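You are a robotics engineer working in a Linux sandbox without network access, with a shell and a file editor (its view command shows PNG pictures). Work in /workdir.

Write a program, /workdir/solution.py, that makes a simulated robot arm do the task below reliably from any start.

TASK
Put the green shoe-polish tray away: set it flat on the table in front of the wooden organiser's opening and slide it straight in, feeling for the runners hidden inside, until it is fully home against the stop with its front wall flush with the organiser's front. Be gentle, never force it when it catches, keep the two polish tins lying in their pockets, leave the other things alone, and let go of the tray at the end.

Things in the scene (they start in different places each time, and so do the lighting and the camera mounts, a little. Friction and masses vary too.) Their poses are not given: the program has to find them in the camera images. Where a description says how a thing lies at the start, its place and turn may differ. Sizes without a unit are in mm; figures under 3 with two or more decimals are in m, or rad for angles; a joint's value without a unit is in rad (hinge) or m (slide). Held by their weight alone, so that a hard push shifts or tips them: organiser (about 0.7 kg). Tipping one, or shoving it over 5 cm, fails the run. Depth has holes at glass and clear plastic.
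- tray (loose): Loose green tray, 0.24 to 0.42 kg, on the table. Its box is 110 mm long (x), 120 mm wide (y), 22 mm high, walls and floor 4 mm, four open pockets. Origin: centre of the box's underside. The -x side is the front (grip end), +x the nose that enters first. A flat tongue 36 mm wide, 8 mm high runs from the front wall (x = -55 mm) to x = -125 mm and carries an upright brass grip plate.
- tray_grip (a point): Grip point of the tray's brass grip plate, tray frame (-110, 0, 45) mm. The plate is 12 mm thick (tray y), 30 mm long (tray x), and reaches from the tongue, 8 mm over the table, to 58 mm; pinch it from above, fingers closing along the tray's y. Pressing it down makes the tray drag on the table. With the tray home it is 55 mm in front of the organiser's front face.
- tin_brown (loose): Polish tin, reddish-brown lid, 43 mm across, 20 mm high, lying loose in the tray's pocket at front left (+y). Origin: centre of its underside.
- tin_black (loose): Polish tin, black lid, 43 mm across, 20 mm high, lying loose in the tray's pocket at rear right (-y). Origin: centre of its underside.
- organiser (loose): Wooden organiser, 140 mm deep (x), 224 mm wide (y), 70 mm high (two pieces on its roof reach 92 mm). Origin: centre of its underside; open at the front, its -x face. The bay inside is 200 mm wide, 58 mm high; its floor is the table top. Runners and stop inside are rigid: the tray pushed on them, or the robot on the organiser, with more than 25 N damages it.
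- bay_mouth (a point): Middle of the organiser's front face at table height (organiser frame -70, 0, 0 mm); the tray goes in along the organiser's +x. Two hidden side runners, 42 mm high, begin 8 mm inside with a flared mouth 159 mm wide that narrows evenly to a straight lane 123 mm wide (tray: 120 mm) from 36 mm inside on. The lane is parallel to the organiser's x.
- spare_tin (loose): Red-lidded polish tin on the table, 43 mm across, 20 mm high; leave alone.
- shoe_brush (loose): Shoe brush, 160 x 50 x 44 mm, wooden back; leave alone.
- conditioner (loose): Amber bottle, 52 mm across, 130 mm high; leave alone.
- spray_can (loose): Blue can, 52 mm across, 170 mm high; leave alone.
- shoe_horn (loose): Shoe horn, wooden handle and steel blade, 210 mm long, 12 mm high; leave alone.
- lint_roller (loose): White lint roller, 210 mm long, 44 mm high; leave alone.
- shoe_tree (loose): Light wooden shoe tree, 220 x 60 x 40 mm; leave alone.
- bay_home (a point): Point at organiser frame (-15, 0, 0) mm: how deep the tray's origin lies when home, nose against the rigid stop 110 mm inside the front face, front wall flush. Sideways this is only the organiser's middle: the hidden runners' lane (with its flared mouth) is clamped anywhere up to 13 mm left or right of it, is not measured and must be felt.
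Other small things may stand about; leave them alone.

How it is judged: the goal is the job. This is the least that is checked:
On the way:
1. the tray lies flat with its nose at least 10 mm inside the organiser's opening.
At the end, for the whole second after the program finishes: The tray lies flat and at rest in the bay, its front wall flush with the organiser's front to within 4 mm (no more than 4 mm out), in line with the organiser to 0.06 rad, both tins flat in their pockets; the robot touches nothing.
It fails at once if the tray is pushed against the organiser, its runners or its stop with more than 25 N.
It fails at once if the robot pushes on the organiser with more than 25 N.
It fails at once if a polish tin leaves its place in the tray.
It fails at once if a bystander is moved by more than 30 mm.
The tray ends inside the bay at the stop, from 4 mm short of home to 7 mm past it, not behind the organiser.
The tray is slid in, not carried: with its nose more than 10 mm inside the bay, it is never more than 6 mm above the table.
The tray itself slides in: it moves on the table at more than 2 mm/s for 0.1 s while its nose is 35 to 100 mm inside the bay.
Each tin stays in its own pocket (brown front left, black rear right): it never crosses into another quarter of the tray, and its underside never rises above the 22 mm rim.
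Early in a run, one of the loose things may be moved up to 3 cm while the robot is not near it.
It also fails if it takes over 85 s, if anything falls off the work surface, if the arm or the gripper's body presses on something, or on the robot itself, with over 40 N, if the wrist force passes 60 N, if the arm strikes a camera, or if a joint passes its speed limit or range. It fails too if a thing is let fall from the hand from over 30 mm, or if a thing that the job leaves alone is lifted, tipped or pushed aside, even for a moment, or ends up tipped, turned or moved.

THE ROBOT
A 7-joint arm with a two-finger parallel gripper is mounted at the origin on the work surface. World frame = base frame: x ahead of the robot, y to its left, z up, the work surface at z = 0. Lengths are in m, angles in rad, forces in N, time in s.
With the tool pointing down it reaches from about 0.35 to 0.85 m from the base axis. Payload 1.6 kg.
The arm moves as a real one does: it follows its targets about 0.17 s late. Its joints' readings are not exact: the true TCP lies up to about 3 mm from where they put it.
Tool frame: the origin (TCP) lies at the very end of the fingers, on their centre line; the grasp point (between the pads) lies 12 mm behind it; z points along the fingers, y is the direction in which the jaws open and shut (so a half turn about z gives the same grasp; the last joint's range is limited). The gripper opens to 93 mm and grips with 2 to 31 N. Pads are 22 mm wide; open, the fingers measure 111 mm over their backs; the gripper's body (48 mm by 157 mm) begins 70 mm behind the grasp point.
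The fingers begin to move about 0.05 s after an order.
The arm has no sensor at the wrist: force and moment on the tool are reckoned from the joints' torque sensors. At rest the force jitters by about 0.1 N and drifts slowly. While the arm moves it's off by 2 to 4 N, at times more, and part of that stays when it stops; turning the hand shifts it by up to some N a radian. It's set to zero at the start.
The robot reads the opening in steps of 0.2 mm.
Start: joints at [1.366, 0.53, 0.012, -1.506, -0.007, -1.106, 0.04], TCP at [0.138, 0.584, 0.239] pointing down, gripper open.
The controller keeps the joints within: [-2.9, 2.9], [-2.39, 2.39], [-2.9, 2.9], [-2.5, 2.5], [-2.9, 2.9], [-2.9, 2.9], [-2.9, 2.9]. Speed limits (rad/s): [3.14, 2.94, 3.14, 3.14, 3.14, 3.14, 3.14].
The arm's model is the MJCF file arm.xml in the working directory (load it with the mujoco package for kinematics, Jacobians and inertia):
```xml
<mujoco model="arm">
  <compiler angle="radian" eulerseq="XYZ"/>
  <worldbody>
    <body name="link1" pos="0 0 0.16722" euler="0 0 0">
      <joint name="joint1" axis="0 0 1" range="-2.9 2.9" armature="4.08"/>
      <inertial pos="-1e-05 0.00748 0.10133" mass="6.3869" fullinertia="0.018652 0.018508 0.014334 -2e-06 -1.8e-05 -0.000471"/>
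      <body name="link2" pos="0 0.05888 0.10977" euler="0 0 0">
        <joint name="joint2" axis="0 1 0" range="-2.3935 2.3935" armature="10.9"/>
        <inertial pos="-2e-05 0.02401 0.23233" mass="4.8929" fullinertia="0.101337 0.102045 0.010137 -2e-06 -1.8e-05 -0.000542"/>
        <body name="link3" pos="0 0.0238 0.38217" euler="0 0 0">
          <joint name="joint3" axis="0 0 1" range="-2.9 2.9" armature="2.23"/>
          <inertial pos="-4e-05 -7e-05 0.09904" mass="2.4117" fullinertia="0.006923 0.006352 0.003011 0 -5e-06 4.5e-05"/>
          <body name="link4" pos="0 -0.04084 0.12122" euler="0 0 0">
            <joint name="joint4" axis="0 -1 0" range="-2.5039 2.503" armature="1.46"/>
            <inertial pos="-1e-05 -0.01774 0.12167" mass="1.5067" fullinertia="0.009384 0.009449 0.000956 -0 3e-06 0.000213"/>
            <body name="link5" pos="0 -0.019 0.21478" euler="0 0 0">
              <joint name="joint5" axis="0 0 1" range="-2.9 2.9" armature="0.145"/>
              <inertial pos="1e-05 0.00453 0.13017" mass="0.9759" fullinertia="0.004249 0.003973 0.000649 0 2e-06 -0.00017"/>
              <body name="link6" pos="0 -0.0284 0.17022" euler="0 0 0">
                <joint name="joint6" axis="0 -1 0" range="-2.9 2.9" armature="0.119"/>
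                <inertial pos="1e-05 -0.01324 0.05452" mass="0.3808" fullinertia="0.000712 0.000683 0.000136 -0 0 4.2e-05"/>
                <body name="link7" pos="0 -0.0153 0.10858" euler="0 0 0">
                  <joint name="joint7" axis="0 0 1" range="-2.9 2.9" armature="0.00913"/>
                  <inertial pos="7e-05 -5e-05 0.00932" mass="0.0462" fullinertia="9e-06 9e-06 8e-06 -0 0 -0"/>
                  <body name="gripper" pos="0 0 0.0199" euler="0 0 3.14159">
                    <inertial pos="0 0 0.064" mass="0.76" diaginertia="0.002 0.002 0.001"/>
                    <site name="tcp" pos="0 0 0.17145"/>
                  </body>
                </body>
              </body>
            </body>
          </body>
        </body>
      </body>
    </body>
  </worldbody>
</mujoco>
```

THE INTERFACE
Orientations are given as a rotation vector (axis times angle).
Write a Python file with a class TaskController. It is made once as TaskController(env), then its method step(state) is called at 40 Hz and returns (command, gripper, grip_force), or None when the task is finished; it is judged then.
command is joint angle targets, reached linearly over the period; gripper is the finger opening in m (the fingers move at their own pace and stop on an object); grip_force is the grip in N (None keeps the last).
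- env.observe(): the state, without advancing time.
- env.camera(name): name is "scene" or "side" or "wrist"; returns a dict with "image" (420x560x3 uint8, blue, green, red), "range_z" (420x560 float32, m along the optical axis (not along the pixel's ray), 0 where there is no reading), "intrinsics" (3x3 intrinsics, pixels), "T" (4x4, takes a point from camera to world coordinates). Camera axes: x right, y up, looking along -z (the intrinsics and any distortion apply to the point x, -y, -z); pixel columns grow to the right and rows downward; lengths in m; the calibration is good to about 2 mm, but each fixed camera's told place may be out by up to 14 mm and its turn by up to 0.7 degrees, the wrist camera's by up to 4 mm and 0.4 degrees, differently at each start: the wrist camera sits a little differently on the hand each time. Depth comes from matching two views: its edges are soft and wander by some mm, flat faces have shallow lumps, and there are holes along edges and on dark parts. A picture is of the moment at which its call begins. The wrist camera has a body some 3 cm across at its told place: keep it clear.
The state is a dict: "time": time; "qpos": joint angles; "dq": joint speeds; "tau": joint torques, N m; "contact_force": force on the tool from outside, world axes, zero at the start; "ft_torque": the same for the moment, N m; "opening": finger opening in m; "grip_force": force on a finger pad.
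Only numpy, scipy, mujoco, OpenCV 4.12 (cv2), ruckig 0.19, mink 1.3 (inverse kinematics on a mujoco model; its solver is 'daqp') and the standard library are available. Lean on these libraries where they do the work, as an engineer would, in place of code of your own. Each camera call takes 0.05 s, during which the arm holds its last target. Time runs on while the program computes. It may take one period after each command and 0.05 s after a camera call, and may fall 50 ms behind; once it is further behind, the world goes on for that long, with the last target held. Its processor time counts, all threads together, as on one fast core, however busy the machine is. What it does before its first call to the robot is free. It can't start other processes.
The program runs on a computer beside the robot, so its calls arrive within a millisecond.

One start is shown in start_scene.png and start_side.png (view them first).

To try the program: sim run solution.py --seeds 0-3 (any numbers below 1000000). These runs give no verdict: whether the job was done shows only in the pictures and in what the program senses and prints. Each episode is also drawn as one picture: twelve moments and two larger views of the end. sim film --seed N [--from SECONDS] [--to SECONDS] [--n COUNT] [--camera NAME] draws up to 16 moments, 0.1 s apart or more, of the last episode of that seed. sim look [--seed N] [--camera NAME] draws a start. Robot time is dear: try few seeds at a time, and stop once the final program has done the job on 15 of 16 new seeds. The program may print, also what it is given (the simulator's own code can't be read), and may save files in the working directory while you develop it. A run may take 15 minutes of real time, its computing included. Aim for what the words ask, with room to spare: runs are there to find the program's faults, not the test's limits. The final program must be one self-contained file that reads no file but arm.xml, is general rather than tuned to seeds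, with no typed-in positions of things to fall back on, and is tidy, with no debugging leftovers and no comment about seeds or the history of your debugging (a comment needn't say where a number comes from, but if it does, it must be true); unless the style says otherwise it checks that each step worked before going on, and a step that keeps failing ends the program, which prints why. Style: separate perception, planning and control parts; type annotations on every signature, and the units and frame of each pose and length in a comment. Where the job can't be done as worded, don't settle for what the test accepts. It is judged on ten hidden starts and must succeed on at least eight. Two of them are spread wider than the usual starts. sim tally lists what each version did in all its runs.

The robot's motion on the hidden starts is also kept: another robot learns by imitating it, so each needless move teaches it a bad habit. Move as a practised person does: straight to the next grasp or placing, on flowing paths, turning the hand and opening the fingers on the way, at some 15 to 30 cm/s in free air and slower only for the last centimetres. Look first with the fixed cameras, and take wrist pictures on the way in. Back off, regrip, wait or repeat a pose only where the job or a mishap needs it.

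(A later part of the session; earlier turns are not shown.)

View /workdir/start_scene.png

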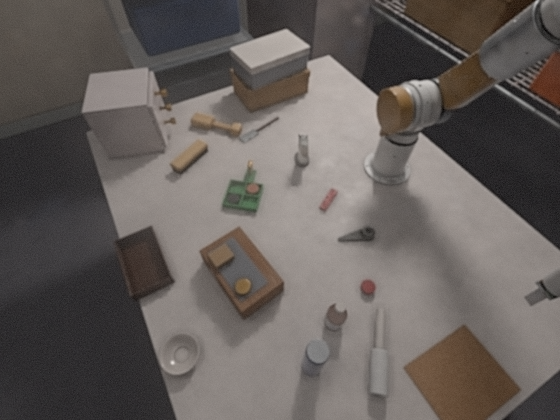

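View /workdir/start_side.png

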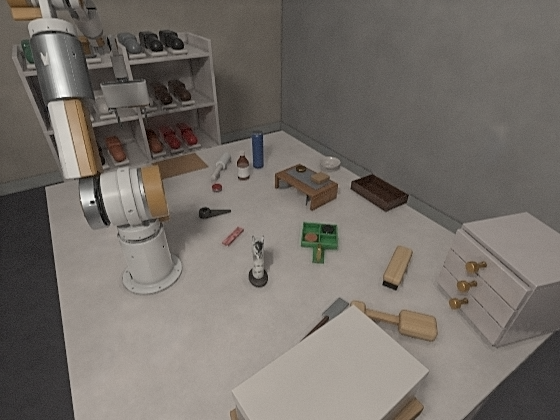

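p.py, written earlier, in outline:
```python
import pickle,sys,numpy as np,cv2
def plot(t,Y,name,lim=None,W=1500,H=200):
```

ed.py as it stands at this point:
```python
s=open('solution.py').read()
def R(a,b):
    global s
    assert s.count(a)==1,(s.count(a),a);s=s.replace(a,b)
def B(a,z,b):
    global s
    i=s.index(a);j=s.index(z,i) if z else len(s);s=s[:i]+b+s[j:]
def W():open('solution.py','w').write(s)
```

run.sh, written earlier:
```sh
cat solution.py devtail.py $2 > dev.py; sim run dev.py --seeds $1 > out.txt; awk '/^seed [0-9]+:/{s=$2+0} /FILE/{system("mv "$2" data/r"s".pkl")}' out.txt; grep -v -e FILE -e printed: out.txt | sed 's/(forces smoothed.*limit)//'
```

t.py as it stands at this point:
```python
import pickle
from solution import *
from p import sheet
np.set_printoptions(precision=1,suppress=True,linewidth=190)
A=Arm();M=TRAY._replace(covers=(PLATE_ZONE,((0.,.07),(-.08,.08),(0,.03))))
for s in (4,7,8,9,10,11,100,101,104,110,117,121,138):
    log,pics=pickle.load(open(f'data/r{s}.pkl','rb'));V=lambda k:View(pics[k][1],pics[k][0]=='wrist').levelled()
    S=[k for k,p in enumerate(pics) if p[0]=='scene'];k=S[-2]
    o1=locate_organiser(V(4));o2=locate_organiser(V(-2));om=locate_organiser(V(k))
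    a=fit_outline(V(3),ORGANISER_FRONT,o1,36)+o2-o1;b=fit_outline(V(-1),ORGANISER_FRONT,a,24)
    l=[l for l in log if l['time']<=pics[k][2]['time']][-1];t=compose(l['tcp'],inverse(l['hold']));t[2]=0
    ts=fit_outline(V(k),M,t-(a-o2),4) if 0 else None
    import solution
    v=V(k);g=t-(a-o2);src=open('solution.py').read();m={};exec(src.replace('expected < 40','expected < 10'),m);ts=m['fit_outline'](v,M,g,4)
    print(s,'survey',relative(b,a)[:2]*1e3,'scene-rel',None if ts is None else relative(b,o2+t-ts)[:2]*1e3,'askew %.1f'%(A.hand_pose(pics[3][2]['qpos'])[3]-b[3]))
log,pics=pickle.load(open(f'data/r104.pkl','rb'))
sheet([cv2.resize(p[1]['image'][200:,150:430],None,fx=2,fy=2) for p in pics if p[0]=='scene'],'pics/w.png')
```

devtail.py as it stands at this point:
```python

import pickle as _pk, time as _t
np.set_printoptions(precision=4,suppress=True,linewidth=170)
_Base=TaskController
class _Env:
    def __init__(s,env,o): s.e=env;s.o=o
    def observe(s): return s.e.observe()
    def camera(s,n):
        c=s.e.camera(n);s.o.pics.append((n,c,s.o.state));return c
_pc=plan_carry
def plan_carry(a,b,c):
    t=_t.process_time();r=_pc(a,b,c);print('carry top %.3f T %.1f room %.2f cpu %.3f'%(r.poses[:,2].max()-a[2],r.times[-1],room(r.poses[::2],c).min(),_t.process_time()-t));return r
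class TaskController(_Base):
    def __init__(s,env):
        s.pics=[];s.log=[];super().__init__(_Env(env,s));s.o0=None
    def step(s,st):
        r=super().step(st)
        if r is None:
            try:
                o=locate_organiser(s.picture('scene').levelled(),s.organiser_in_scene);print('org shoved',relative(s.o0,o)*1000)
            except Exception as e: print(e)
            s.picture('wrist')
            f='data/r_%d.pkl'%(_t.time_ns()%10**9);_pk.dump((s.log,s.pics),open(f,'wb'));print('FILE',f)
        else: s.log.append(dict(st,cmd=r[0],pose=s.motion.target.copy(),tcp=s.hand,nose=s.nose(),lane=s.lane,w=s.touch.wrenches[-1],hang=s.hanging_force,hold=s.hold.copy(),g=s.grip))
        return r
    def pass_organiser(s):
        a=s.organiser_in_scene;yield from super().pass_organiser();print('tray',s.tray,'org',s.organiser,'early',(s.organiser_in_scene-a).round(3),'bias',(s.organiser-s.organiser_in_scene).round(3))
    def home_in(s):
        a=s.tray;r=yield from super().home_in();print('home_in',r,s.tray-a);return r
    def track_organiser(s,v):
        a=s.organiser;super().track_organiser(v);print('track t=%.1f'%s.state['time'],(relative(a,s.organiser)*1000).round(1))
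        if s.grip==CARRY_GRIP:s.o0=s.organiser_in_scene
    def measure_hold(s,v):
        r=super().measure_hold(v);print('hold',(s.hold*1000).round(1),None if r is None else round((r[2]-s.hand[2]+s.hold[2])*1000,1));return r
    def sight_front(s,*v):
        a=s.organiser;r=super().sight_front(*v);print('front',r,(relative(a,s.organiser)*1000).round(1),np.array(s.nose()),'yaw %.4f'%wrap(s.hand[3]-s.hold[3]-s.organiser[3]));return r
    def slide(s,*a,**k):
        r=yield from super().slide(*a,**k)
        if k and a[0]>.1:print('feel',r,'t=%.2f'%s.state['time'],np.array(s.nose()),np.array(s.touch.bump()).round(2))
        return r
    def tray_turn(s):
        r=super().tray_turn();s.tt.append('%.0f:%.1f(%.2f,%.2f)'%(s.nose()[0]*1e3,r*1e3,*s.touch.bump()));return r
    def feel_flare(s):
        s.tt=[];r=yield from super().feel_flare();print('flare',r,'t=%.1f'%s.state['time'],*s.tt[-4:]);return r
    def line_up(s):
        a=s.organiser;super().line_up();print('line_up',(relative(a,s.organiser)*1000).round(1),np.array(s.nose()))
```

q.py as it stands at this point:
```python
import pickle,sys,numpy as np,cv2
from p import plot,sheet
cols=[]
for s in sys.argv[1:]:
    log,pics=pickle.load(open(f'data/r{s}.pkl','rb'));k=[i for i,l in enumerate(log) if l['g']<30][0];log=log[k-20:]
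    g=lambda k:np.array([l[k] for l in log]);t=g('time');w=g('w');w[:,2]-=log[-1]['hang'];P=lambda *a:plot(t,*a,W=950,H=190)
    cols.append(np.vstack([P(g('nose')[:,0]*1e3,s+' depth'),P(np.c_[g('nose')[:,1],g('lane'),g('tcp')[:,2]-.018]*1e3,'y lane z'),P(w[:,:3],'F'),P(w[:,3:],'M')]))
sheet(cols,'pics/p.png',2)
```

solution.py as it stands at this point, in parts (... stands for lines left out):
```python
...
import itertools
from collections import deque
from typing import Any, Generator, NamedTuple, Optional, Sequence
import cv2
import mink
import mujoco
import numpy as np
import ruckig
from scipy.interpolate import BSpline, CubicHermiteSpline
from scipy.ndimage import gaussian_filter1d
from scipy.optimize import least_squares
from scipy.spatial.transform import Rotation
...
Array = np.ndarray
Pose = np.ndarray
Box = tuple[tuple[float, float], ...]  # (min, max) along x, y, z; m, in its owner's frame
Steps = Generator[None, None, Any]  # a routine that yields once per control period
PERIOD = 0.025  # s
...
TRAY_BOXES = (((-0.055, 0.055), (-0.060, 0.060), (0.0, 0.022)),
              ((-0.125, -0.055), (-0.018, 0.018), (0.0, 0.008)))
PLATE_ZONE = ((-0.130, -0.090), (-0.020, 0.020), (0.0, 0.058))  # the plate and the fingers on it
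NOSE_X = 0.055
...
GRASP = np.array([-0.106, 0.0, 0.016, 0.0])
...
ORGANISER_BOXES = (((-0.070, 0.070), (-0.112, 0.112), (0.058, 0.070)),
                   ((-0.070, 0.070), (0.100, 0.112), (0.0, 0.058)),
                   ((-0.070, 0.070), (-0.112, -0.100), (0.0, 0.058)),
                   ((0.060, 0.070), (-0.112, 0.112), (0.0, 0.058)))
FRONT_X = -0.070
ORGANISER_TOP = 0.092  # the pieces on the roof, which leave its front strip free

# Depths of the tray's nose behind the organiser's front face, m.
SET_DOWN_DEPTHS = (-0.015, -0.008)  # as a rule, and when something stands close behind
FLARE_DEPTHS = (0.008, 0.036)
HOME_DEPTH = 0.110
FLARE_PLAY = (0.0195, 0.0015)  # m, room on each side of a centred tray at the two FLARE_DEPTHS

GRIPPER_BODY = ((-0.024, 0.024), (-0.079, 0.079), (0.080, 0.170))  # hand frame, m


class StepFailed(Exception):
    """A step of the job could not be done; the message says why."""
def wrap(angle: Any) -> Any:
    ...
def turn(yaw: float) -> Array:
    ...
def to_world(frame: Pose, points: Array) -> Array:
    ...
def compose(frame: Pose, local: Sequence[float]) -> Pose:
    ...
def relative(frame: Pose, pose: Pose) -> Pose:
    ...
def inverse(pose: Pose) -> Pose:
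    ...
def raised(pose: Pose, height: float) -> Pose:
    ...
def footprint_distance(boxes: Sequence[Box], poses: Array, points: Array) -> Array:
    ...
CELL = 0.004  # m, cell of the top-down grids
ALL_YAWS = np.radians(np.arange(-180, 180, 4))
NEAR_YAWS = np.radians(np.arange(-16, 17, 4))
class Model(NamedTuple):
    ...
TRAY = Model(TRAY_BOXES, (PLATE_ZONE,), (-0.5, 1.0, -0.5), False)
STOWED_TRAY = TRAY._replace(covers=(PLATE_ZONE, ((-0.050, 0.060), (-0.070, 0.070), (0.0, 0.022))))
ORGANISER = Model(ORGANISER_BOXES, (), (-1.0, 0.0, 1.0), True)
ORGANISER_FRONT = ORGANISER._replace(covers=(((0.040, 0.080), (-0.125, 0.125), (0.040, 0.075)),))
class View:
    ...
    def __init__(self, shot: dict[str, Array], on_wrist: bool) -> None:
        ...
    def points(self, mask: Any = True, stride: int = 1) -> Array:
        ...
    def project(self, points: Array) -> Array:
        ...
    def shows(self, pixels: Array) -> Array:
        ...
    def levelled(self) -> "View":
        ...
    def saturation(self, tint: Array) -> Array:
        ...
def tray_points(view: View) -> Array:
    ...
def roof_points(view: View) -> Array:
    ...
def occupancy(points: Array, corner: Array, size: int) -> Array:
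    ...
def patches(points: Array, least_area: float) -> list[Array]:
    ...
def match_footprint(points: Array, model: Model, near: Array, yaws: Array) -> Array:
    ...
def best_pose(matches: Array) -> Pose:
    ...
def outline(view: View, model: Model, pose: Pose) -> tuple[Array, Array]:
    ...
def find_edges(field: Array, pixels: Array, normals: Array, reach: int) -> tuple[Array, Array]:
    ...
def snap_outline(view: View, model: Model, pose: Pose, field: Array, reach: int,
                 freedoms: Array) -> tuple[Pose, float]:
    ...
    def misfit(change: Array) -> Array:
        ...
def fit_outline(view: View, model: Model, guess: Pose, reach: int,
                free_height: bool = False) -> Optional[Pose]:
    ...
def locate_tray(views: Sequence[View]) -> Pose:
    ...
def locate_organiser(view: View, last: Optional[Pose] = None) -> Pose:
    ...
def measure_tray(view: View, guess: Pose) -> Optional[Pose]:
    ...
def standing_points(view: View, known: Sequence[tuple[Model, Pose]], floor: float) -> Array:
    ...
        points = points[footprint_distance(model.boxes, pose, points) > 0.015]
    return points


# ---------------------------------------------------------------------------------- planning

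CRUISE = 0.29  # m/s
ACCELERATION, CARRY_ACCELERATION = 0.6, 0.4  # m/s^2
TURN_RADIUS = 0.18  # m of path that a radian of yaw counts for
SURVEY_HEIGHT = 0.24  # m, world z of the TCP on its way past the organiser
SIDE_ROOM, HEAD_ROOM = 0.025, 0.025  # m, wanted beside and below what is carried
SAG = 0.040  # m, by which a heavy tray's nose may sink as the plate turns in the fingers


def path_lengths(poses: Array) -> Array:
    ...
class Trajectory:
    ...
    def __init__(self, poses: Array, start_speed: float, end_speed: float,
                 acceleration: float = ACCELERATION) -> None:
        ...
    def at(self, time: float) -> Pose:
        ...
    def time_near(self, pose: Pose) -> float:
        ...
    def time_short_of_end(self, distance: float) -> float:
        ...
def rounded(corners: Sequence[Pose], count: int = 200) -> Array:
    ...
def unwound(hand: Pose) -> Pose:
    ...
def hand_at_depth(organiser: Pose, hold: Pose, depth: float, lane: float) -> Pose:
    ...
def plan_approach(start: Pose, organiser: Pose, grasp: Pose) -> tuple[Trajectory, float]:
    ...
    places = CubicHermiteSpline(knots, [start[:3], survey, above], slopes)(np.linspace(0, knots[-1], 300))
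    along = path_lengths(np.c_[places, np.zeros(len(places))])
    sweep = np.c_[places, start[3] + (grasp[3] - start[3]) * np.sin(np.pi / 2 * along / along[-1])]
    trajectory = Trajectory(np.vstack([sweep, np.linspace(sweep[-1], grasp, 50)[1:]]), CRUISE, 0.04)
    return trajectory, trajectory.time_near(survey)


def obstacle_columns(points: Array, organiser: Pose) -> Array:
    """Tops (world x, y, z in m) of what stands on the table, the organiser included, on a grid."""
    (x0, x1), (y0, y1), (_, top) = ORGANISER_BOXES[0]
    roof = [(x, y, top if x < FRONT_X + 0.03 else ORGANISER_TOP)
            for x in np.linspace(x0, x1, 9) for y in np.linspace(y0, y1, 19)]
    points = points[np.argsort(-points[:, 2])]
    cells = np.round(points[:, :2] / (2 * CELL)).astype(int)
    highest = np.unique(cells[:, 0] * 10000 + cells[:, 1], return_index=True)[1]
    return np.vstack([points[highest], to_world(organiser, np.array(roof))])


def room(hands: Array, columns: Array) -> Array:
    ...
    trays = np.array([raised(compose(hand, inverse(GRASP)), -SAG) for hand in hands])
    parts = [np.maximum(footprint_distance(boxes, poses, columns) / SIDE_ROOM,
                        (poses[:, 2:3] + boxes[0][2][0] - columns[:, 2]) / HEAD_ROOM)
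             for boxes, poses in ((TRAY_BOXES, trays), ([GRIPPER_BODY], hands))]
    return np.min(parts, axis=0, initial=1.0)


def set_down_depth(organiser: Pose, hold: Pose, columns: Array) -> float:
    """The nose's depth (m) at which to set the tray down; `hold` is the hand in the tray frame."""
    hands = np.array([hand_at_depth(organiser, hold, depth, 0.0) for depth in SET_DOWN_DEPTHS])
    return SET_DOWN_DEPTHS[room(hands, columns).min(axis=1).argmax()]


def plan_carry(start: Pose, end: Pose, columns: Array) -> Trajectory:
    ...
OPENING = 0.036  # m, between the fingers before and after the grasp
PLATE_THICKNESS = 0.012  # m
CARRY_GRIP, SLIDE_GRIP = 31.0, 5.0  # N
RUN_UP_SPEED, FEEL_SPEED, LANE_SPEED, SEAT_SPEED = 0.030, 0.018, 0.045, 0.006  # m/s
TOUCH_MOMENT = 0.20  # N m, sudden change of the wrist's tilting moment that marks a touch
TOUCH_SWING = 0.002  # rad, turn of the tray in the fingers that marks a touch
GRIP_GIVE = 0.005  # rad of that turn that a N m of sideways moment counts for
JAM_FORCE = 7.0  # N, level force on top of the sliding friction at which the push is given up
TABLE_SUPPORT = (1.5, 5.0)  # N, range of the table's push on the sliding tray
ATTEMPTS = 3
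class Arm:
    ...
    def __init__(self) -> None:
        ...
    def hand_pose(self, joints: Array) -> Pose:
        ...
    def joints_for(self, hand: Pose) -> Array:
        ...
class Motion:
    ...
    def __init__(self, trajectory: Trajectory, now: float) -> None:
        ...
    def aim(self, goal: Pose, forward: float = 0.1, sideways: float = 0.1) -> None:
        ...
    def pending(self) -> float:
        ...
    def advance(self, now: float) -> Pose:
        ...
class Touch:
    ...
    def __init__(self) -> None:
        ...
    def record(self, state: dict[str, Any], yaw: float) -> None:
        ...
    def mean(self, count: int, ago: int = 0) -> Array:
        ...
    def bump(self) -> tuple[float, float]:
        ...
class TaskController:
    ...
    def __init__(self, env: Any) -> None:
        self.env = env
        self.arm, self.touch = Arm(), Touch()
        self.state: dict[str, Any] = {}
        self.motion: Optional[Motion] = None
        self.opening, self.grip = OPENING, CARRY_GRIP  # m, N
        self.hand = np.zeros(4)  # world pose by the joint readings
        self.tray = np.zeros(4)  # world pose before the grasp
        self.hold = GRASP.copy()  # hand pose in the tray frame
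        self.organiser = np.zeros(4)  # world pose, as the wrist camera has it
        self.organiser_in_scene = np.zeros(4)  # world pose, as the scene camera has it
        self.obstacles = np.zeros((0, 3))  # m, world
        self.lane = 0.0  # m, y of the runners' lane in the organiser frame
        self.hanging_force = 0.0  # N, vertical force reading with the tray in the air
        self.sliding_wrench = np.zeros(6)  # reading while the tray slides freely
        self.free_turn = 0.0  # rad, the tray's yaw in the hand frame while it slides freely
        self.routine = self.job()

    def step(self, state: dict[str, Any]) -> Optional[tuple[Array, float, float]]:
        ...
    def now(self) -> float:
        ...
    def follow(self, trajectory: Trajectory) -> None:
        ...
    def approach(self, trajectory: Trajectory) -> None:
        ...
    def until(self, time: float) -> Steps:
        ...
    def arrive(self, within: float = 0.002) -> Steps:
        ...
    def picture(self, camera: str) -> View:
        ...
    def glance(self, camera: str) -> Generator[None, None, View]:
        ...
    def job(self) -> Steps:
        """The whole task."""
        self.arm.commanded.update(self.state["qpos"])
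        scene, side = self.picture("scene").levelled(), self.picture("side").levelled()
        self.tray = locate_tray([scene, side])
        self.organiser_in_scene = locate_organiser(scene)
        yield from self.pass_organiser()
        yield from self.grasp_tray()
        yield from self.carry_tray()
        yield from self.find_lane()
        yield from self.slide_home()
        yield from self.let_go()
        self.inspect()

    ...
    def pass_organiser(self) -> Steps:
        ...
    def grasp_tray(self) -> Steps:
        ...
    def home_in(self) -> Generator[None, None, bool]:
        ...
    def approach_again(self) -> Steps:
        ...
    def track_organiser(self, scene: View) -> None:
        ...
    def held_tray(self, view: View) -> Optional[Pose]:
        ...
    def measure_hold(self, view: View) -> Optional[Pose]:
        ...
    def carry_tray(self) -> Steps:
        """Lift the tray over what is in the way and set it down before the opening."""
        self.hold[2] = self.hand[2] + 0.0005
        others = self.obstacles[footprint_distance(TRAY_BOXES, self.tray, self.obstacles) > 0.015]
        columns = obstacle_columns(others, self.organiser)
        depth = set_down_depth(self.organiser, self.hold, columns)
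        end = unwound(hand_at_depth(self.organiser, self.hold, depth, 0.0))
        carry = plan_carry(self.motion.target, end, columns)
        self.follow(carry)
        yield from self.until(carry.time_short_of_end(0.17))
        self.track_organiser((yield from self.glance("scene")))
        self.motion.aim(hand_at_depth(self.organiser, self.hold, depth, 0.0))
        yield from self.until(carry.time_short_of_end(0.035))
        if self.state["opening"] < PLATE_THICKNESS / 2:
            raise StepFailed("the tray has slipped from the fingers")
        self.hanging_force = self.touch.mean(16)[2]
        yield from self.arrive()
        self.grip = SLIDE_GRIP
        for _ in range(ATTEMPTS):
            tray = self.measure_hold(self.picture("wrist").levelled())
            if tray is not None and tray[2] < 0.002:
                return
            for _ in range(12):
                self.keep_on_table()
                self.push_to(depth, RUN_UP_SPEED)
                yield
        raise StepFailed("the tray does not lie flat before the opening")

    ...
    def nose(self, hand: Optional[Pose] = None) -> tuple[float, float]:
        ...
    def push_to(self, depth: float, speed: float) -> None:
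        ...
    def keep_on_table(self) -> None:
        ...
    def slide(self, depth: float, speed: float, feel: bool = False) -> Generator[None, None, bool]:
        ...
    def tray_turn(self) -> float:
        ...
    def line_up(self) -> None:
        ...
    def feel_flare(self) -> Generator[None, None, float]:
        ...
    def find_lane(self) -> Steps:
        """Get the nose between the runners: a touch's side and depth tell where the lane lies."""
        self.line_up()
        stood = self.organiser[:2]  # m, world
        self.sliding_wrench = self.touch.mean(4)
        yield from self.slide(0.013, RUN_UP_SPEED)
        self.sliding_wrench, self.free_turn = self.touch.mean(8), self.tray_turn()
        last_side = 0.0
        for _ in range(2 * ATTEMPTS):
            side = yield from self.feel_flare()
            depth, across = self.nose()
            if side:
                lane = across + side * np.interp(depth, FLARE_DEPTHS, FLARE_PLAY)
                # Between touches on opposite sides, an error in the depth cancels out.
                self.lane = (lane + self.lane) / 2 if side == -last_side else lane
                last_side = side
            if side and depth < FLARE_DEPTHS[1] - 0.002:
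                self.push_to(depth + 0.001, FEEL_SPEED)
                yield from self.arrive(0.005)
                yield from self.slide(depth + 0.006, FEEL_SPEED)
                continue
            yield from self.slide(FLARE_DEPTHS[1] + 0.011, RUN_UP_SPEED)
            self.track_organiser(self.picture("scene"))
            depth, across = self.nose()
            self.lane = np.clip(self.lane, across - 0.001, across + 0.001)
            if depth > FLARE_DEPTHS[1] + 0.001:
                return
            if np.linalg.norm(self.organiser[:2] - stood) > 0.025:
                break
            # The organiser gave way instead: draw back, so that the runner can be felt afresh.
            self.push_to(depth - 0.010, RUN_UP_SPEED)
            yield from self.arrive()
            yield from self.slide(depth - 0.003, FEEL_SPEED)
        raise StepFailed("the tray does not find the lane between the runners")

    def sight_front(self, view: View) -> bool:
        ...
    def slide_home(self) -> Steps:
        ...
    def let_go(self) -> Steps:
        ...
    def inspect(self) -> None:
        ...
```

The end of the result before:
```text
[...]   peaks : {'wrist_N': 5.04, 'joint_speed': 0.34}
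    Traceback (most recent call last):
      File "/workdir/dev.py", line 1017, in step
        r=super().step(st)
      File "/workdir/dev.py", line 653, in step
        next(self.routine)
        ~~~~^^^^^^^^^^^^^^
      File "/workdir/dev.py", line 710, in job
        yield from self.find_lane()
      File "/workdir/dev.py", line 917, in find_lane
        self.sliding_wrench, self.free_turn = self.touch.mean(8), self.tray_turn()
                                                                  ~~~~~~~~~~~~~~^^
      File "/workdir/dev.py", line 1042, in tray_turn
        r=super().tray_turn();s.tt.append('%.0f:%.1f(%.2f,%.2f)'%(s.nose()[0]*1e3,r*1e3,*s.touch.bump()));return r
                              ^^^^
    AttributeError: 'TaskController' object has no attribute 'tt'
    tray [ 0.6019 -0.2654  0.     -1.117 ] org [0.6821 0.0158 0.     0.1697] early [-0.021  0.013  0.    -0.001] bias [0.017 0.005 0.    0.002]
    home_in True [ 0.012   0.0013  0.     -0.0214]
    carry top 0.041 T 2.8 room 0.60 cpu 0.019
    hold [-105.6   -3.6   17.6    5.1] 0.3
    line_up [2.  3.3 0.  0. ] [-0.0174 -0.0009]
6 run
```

```bash
cd /workdir; sed -i 's/s.pics=\[\];s.log/s.tt=[];s.pics=[];s.log/' devtail.py; wc -l solution.py; cat > t.py <<'E'
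import pickle
from solution import *
from p import sheet
log,pics=pickle.load(open(f'data/r104.pkl','rb'));V=lambda k:View(pics[k][1],pics[k][0]=='wrist').levelled()
sc,w=V(4),V(3);o1=locate_organiser(sc);a=fit_outline(w,ORGANISER_FRONT,o1,36);s0=V(0);s0.eye+=(a-o1)[:3];sc.eye+=(a-o1)[:3];o=a+locate_organiser(V(7))-o1
h=hand_at_depth(o,GRASP,-.015,0);ims=[]
for v in(s0,sc,w):
    p=standing_points(v,[],.008);q=(p-h[:3]*[1,1,0])@turn(h[3]);im=np.zeros((500,500,3),np.uint8)
    for x in q[np.argsort(q[:,2])]:cv2.circle(im,(int(250+x[0]*2e3),int(250-x[1]*2e3)),2,(0,0,255) if x[2]>.09 else (0,255,0),-1)
    cv2.rectangle(im,(202,92),(298,408),(255,255,255));cv2.rectangle(im,(212,214),(352,286),(255,255,0));ims.append(im)
ims.append(cv2.resize(pics[3][1]['image'],(500,500)));sheet(ims,'pics/w.png')
E
python t.py
```

View /workdir/pics/w.png

```text
1000 solution.py
```

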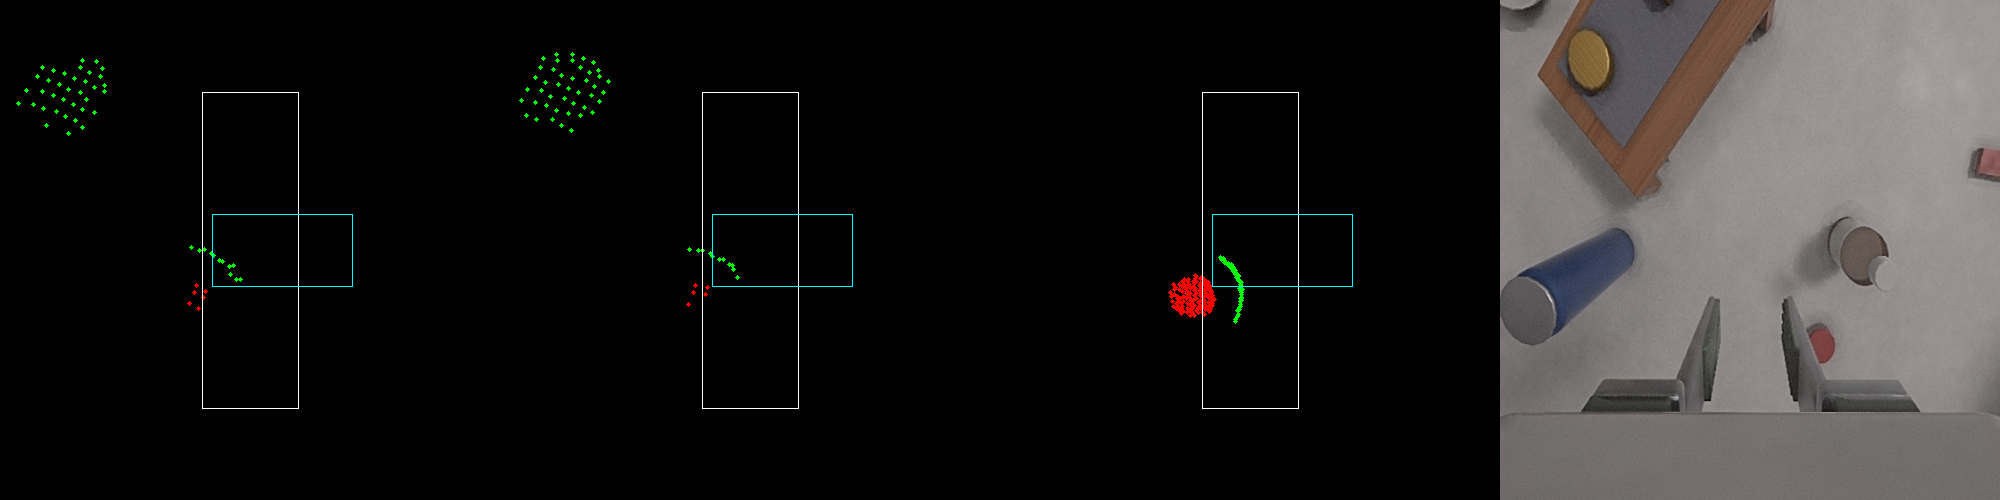

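```bash
cd /workdir; python - <<'E'
from ed import *
R("SET_DOWN_DEPTHS = (-0.015, -0.008)  # as a rule, and when something stands close behind\n","SET_DOWN_DEPTH = -0.015\nENTRY_DEPTH = 0.005  # just short of the runners; by here the tray has to be in the middle\n")
R("FLARE_PLAY = (","MOUTH_PLAY = 0.032  # m, by which the nose may safely be off-centre between the side walls\nFLARE_PLAY = (")
B("def obstacle_columns","def room(",'''def tops(points: Array) -> Array:
    """The highest of the world points (m) in each cell of a coarse top-down grid."""
    points = points[np.argsort(-points[:, 2])]
    cells = np.round(points[:, :2] / (2 * CELL)).astype(int)
    return points[np.unique(cells[:, 0] * 10000 + cells[:, 1], return_index=True)[1]]


def obstacle_columns(points: Array, organiser: Pose) -> Array:
    """Tops (world x, y, z in m) of what stands on the table, the organiser included.

    Tall things are given shoulders, since of a glass bottle little more than the cap shows.
    """
    (x0, x1), (y0, y1), (_, top) = ORGANISER_BOXES[0]
    roof = [(x, y, top if x < FRONT_X + 0.03 else ORGANISER_TOP)
            for x in np.linspace(x0, x1, 9) for y in np.linspace(y0, y1, 19)]
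    points = tops(points)
    tall = points[points[:, 2] > 0.11]
    shoulders = [tall + turn(yaw) @ [0.014, 0.0, -0.025] for yaw in np.arange(8) * np.pi / 4]
    return np.vstack([tops(np.vstack([points, *shoulders])), to_world(organiser, np.array(roof))])


''')
B("def set_down_depth","def plan_carry",'''def set_down_offset(organiser: Pose, hold: Pose, columns: Array) -> float:
    """The y (m, organiser frame) nearest the middle at which there is room to set the tray down."""
    offsets = np.linspace(-0.08, 0.08, 17)
    hands = np.array([hand_at_depth(organiser, hold, SET_DOWN_DEPTH, y) for y in offsets])
    return offsets[np.argmax(room(hands, columns).min(axis=1, initial=0.55) - abs(offsets))]


''')
R('''        columns = obstacle_columns(others, self.organiser)
        depth = set_down_depth(self.organiser, self.hold, columns)
        end = unwound(hand_at_depth(self.organiser, self.hold, depth, 0.0))
''','''        entering = hand_at_depth(self.organiser, np.zeros(4), ENTRY_DEPTH, 0.0)
        if np.sum(footprint_distance(TRAY_BOXES, entering, others[others[:, 2] > 0.015]) < -0.006) > 20:
            self.opening = OPENING
            yield
            raise StepFailed("something stands in the tray's way before the opening")
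        columns = obstacle_columns(others, self.organiser)
        self.lane = set_down_offset(self.organiser, self.hold, columns)
        end = unwound(hand_at_depth(self.organiser, self.hold, SET_DOWN_DEPTH, self.lane))
''')
R("self.hold, depth, 0.0))","self.hold, SET_DOWN_DEPTH, self.lane))")
R('''                self.push_to(depth, RUN_UP_SPEED)
                yield
''','''                self.push_to(SET_DOWN_DEPTH, RUN_UP_SPEED)
                yield
''')
R('''        self.line_up()
        stood''','''        stood''')
R('''        yield from self.find_lane()
''','''        self.line_up()
        if self.lane:
            yield from self.slide_to_middle()
        yield from self.find_lane()
''')
R('''    def feel_flare''','''    def slide_to_middle(self) -> Steps:
        """Bring a tray that was set down to one side into the middle, as far forward as can be."""
        self.grip = CARRY_GRIP
        aside = np.clip(self.lane, -MOUTH_PLAY, MOUTH_PLAY)
        route = [(-0.004, self.lane), (-0.004, aside)] if aside != self.lane else []
        route += [(ENTRY_DEPTH, aside), (ENTRY_DEPTH, aside / 2), (ENTRY_DEPTH, 0.0)]
        corners = [hand_at_depth(self.organiser, self.hold, depth, y) for depth, y in route]
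        self.follow(Trajectory(rounded([self.motion.target, *corners]), 0.02, 0.02, SLIDE_ACCELERATION))
        yield from self.arrive()
        self.lane, self.grip = 0.0, SLIDE_GRIP
        yield from self.slide(0.013, FEEL_SPEED)

    def feel_flare''')
R('''        yield from self.slide(0.013, FEEL_SPEED)
''','')
R("ACCELERATION, CARRY_ACCELERATION = 0.6, 0.4","ACCELERATION, CARRY_ACCELERATION, SLIDE_ACCELERATION = 0.6, 0.4, 0.15")
R("# m, y of the runners' lane in the organiser frame","# m, y in the organiser frame of the line along which the tray is sent")
W()
d=open('devtail.py').read()
d=d.replace("s.picture('wrist')\n","s.picture('wrist');s.picture('side')\n")
open('devtail.py','w').write(d)
E
cat > diff.py <<'E'
import pickle,sys,cv2,numpy as np
from p import sheet
ims=[]
for s in sys.argv[1:]:
    log,pics=pickle.load(open(f'data/r{s}.pkl','rb'));S=[p[1]['image'] for p in pics if p[0]=='scene']
    def hp(i):
        g=np.log(cv2.GaussianBlur(i.astype(np.float32),(0,0),1)+15);return g-cv2.GaussianBlur(g,(0,0),4)
    d=abs(hp(S[0])-hp(S[-1])).max(2);im=S[-1].copy();im[d>.09]=(0,0,255);ims.append(cv2.putText(im,s,(5,20),0,.7,(0,255,255),2))
sheet(ims,'pics/w.png')
E
python diff.py 104 4 7 8 9 10 11 100 101 110 117 138; cp pics/w.png pics/w_old.png
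sh run.sh 100,104,110,138 | grep -v -e '0. 0. 0. 0.]$' -e drawn; python diff.py 100 104 110 138
```

View /workdir/pics/w_old.png

View /workdir/pics/w.png

```text
seed 100: ran (19.68 s, 0.08 s of it while the program computed)
  peaks : {'wrist_N': 4.22, 'joint_speed': 0.35}
    tray [ 0.4898 -0.2575  0.      2.7925] org [ 0.707   0.1151  0.     -0.2099] early [0.011 0.019 0.    0.   ] bias [-0.    -0.005  0.    -0.01 ]
    home_in True [ 0.0022 -0.0092  0.      0.0089]
    carry top 0.041 T 4.3 room 0.60 cpu 0.056
    hold [-107.5   -0.4   17.6    6.4] -0.1
    line_up [-6.6 -1.9  0.   0. ] [-0.0073  0.0011]
    flare 1.0 t=13.1 22:-5.0(-0.01,0.02) 23:-4.6(0.24,0.21) 24:-4.2(0.28,0.25) 25:-3.8(0.30,0.27)
    flare 0.0 t=14.5 31:-4.9(0.02,0.12) 33:-5.0(-0.00,0.04) 36:-5.0(0.05,-0.04) 38:-5.1(0.02,-0.03)
    hold [-107.6   -0.6   17.6    4.7] 0.2
    front True [ 1.  -0.   0.  16.3] [0.0672 0.0096] yaw -0.0143
    hold [-107.5   -0.1   17.6   -5.3] 0.2
    front True [0.9 0.  0.  3.6] [0.0887 0.0108] yaw 0.0059
    feel True t=16.81 [0.1084 0.0107] [ 0.21 -0.07]
    front True [-0.9  0.   0.  -0.7] [0.1095 0.0104] yaw 0.0006
    The tray is home: 0.1 mm out and -0.002 rad askew.
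    org shoved [ 0.4362 -0.8662  0.      4.6239]
seed 104: ran (21.43 s, 0.16 s of it while the program computed)
  peaks : {'wrist_N': 6.32, 'joint_speed': 0.22}
    tray [ 0.5147 -0.3514  0.     -2.1642] org [ 0.7047  0.2114  0.     -0.1562] early [-0.  0.  0. -0.] bias [-0.001 -0.01   0.     0.008]
    home_in True [ 0.0021 -0.0085  0.      0.0137]
    track t=5.7 [-18.4 -17.5   0.    2.4]
    carry top 0.221 T 5.2 room 0.31 cpu 0.152
    hold [-105.4   -1.4   17.6    2.4] -0.7
    line_up [-2.3 -0.   0.   0. ] [-0.0131  0.0813]
    flare -1.0 t=15.4 27:-0.3(0.03,0.02) 29:-0.4(0.02,-0.01) 31:-0.3(0.08,-0.07) 33:-2.5(0.21,-0.21)
    flare 0.0 t=16.3 38:0.3(0.01,-0.09)
    hold [-105.5   -1.3   17.6   -0.2] -0.2
    front True [ -0.    0.    0.  -16.3] [ 0.0683 -0.004 ] yaw 0.0188
    hold [-105.6   -1.3   17.6    0.3] -0.2
    front True [ 0.7 -0.   0.   4.6] [ 0.0889 -0.0042] yaw -0.0042
    feel True t=18.58 [ 0.1092 -0.0043] [0.26 0.11]
    front True [ 0. -0.  0.  0.] [ 0.1095 -0.0042] yaw -0.0000
    The tray is home: -0.2 mm out and -0.004 rad askew.
    org shoved [ 0.9566  0.6811  0.     -8.6822]
seed 110: ran (17.94 s, 0.12 s of it while the program computed)
  peaks : {'wrist_N': 5.47, 'joint_speed': 0.56}
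    tray [ 0.4556 -0.2234  0.      2.5133] org [ 0.7102  0.1353  0.     -0.0094] early [-0. -0.  0.  0.] bias [ 0.016 -0.004  0.     0.002]
    home_in True [ 0.0049 -0.0003  0.      0.0054]
    track t=5.2 [ 15.  -20.3   0.    2.8]
    carry top 0.041 T 3.7 room 0.60 cpu 0.028
    hold [-107.4    0.2   17.6    0.1] 0.2
    line_up [-7.8  1.3  0.   0. ] [-0.0063 -0.0021]
    flare -1.0 t=11.5 24:0.0(0.03,0.08) 27:-0.1(-0.09,-0.13) 28:-0.1(0.27,-0.10) 29:-1.0(0.37,-0.15)
    flare 0.0 t=12.7 35:0.8(-0.05,-0.15) 37:0.6(-0.14,-0.10) 40:0.6(0.10,0.08)
    hold [-107.3    0.3   17.7    0.3] 0.3
    front True [ 1.   0.   0.  -8.1] [ 0.0671 -0.0065] yaw 0.0080
    hold [-107.5    0.4   17.7   -0.1] 0.4
    front True [ 0.7 -0.   0.   0.4] [ 0.0889 -0.0065] yaw -0.0000
    feel True t=15.07 [ 0.1094 -0.0066] [0.2  0.03]
    front True [ 0.  -0.   0.   0.7] [ 0.1097 -0.0066] yaw -0.0009
    The tray is home: 0.4 mm out and -0.000 rad askew.
    org shoved [ 0.7241  0.354   0.     -6.847 ]
seed 138: ran (17.6 s, 0.1 s of it while the program computed)
  peaks : {'wrist_N': 5.04, 'joint_speed': 0.34}
    tray [ 0.6019 -0.2654  0.     -1.117 ] org [0.6821 0.0158 0.     0.1697] early [-0.021  0.013  0.    -0.001] bias [0.017 0.005 0.    0.002]
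    home_in True [ 0.012   0.0013  0.     -0.0214]
    carry top 0.041 T 2.8 room 0.60 cpu 0.032
    hold [-105.6   -3.6   17.6    5.1] 0.3
    line_up [2.  3.3 0.  0. ] [-0.0174 -0.0009]
    flare 1.0 t=9.8 16:-1.4(0.08,-0.03) 18:-1.3(0.11,0.04) 18:-0.7(0.24,0.10) 19:0.4(0.43,0.15)
    flare -1.0 t=11.0 24:-2.2(-0.01,0.12) 26:-3.3(0.21,-0.27)
    flare 0.0 t=12.4 32:-1.6(-0.00,-0.06) 34:-1.1(-0.14,0.01) 37:-2.0(-0.17,-0.05) 39:-1.9(-0.10,-0.00)
    hold [-105.8   -3.6   17.5    2.7] 1.1
    front True [-5.5  0.   0.  -9. ] [0.0736 0.0092] yaw 0.0115
    hold [-105.9   -3.6   17.5    2.6] 1.1
    front True [ 0.4  0.   0.  10.7] [0.0893 0.0092] yaw -0.0085
    feel True t=14.72 [0.1095 0.0092] [ 0.21 -0.02]
    front True [-0.   0.   0.  -9.6] [0.1095 0.0097] yaw 0.0096
    The tray is home: -1.1 mm out and 0.003 rad askew.
    org shoved [ 0.5687 -0.0181  0.      7.9524]
4 run
```

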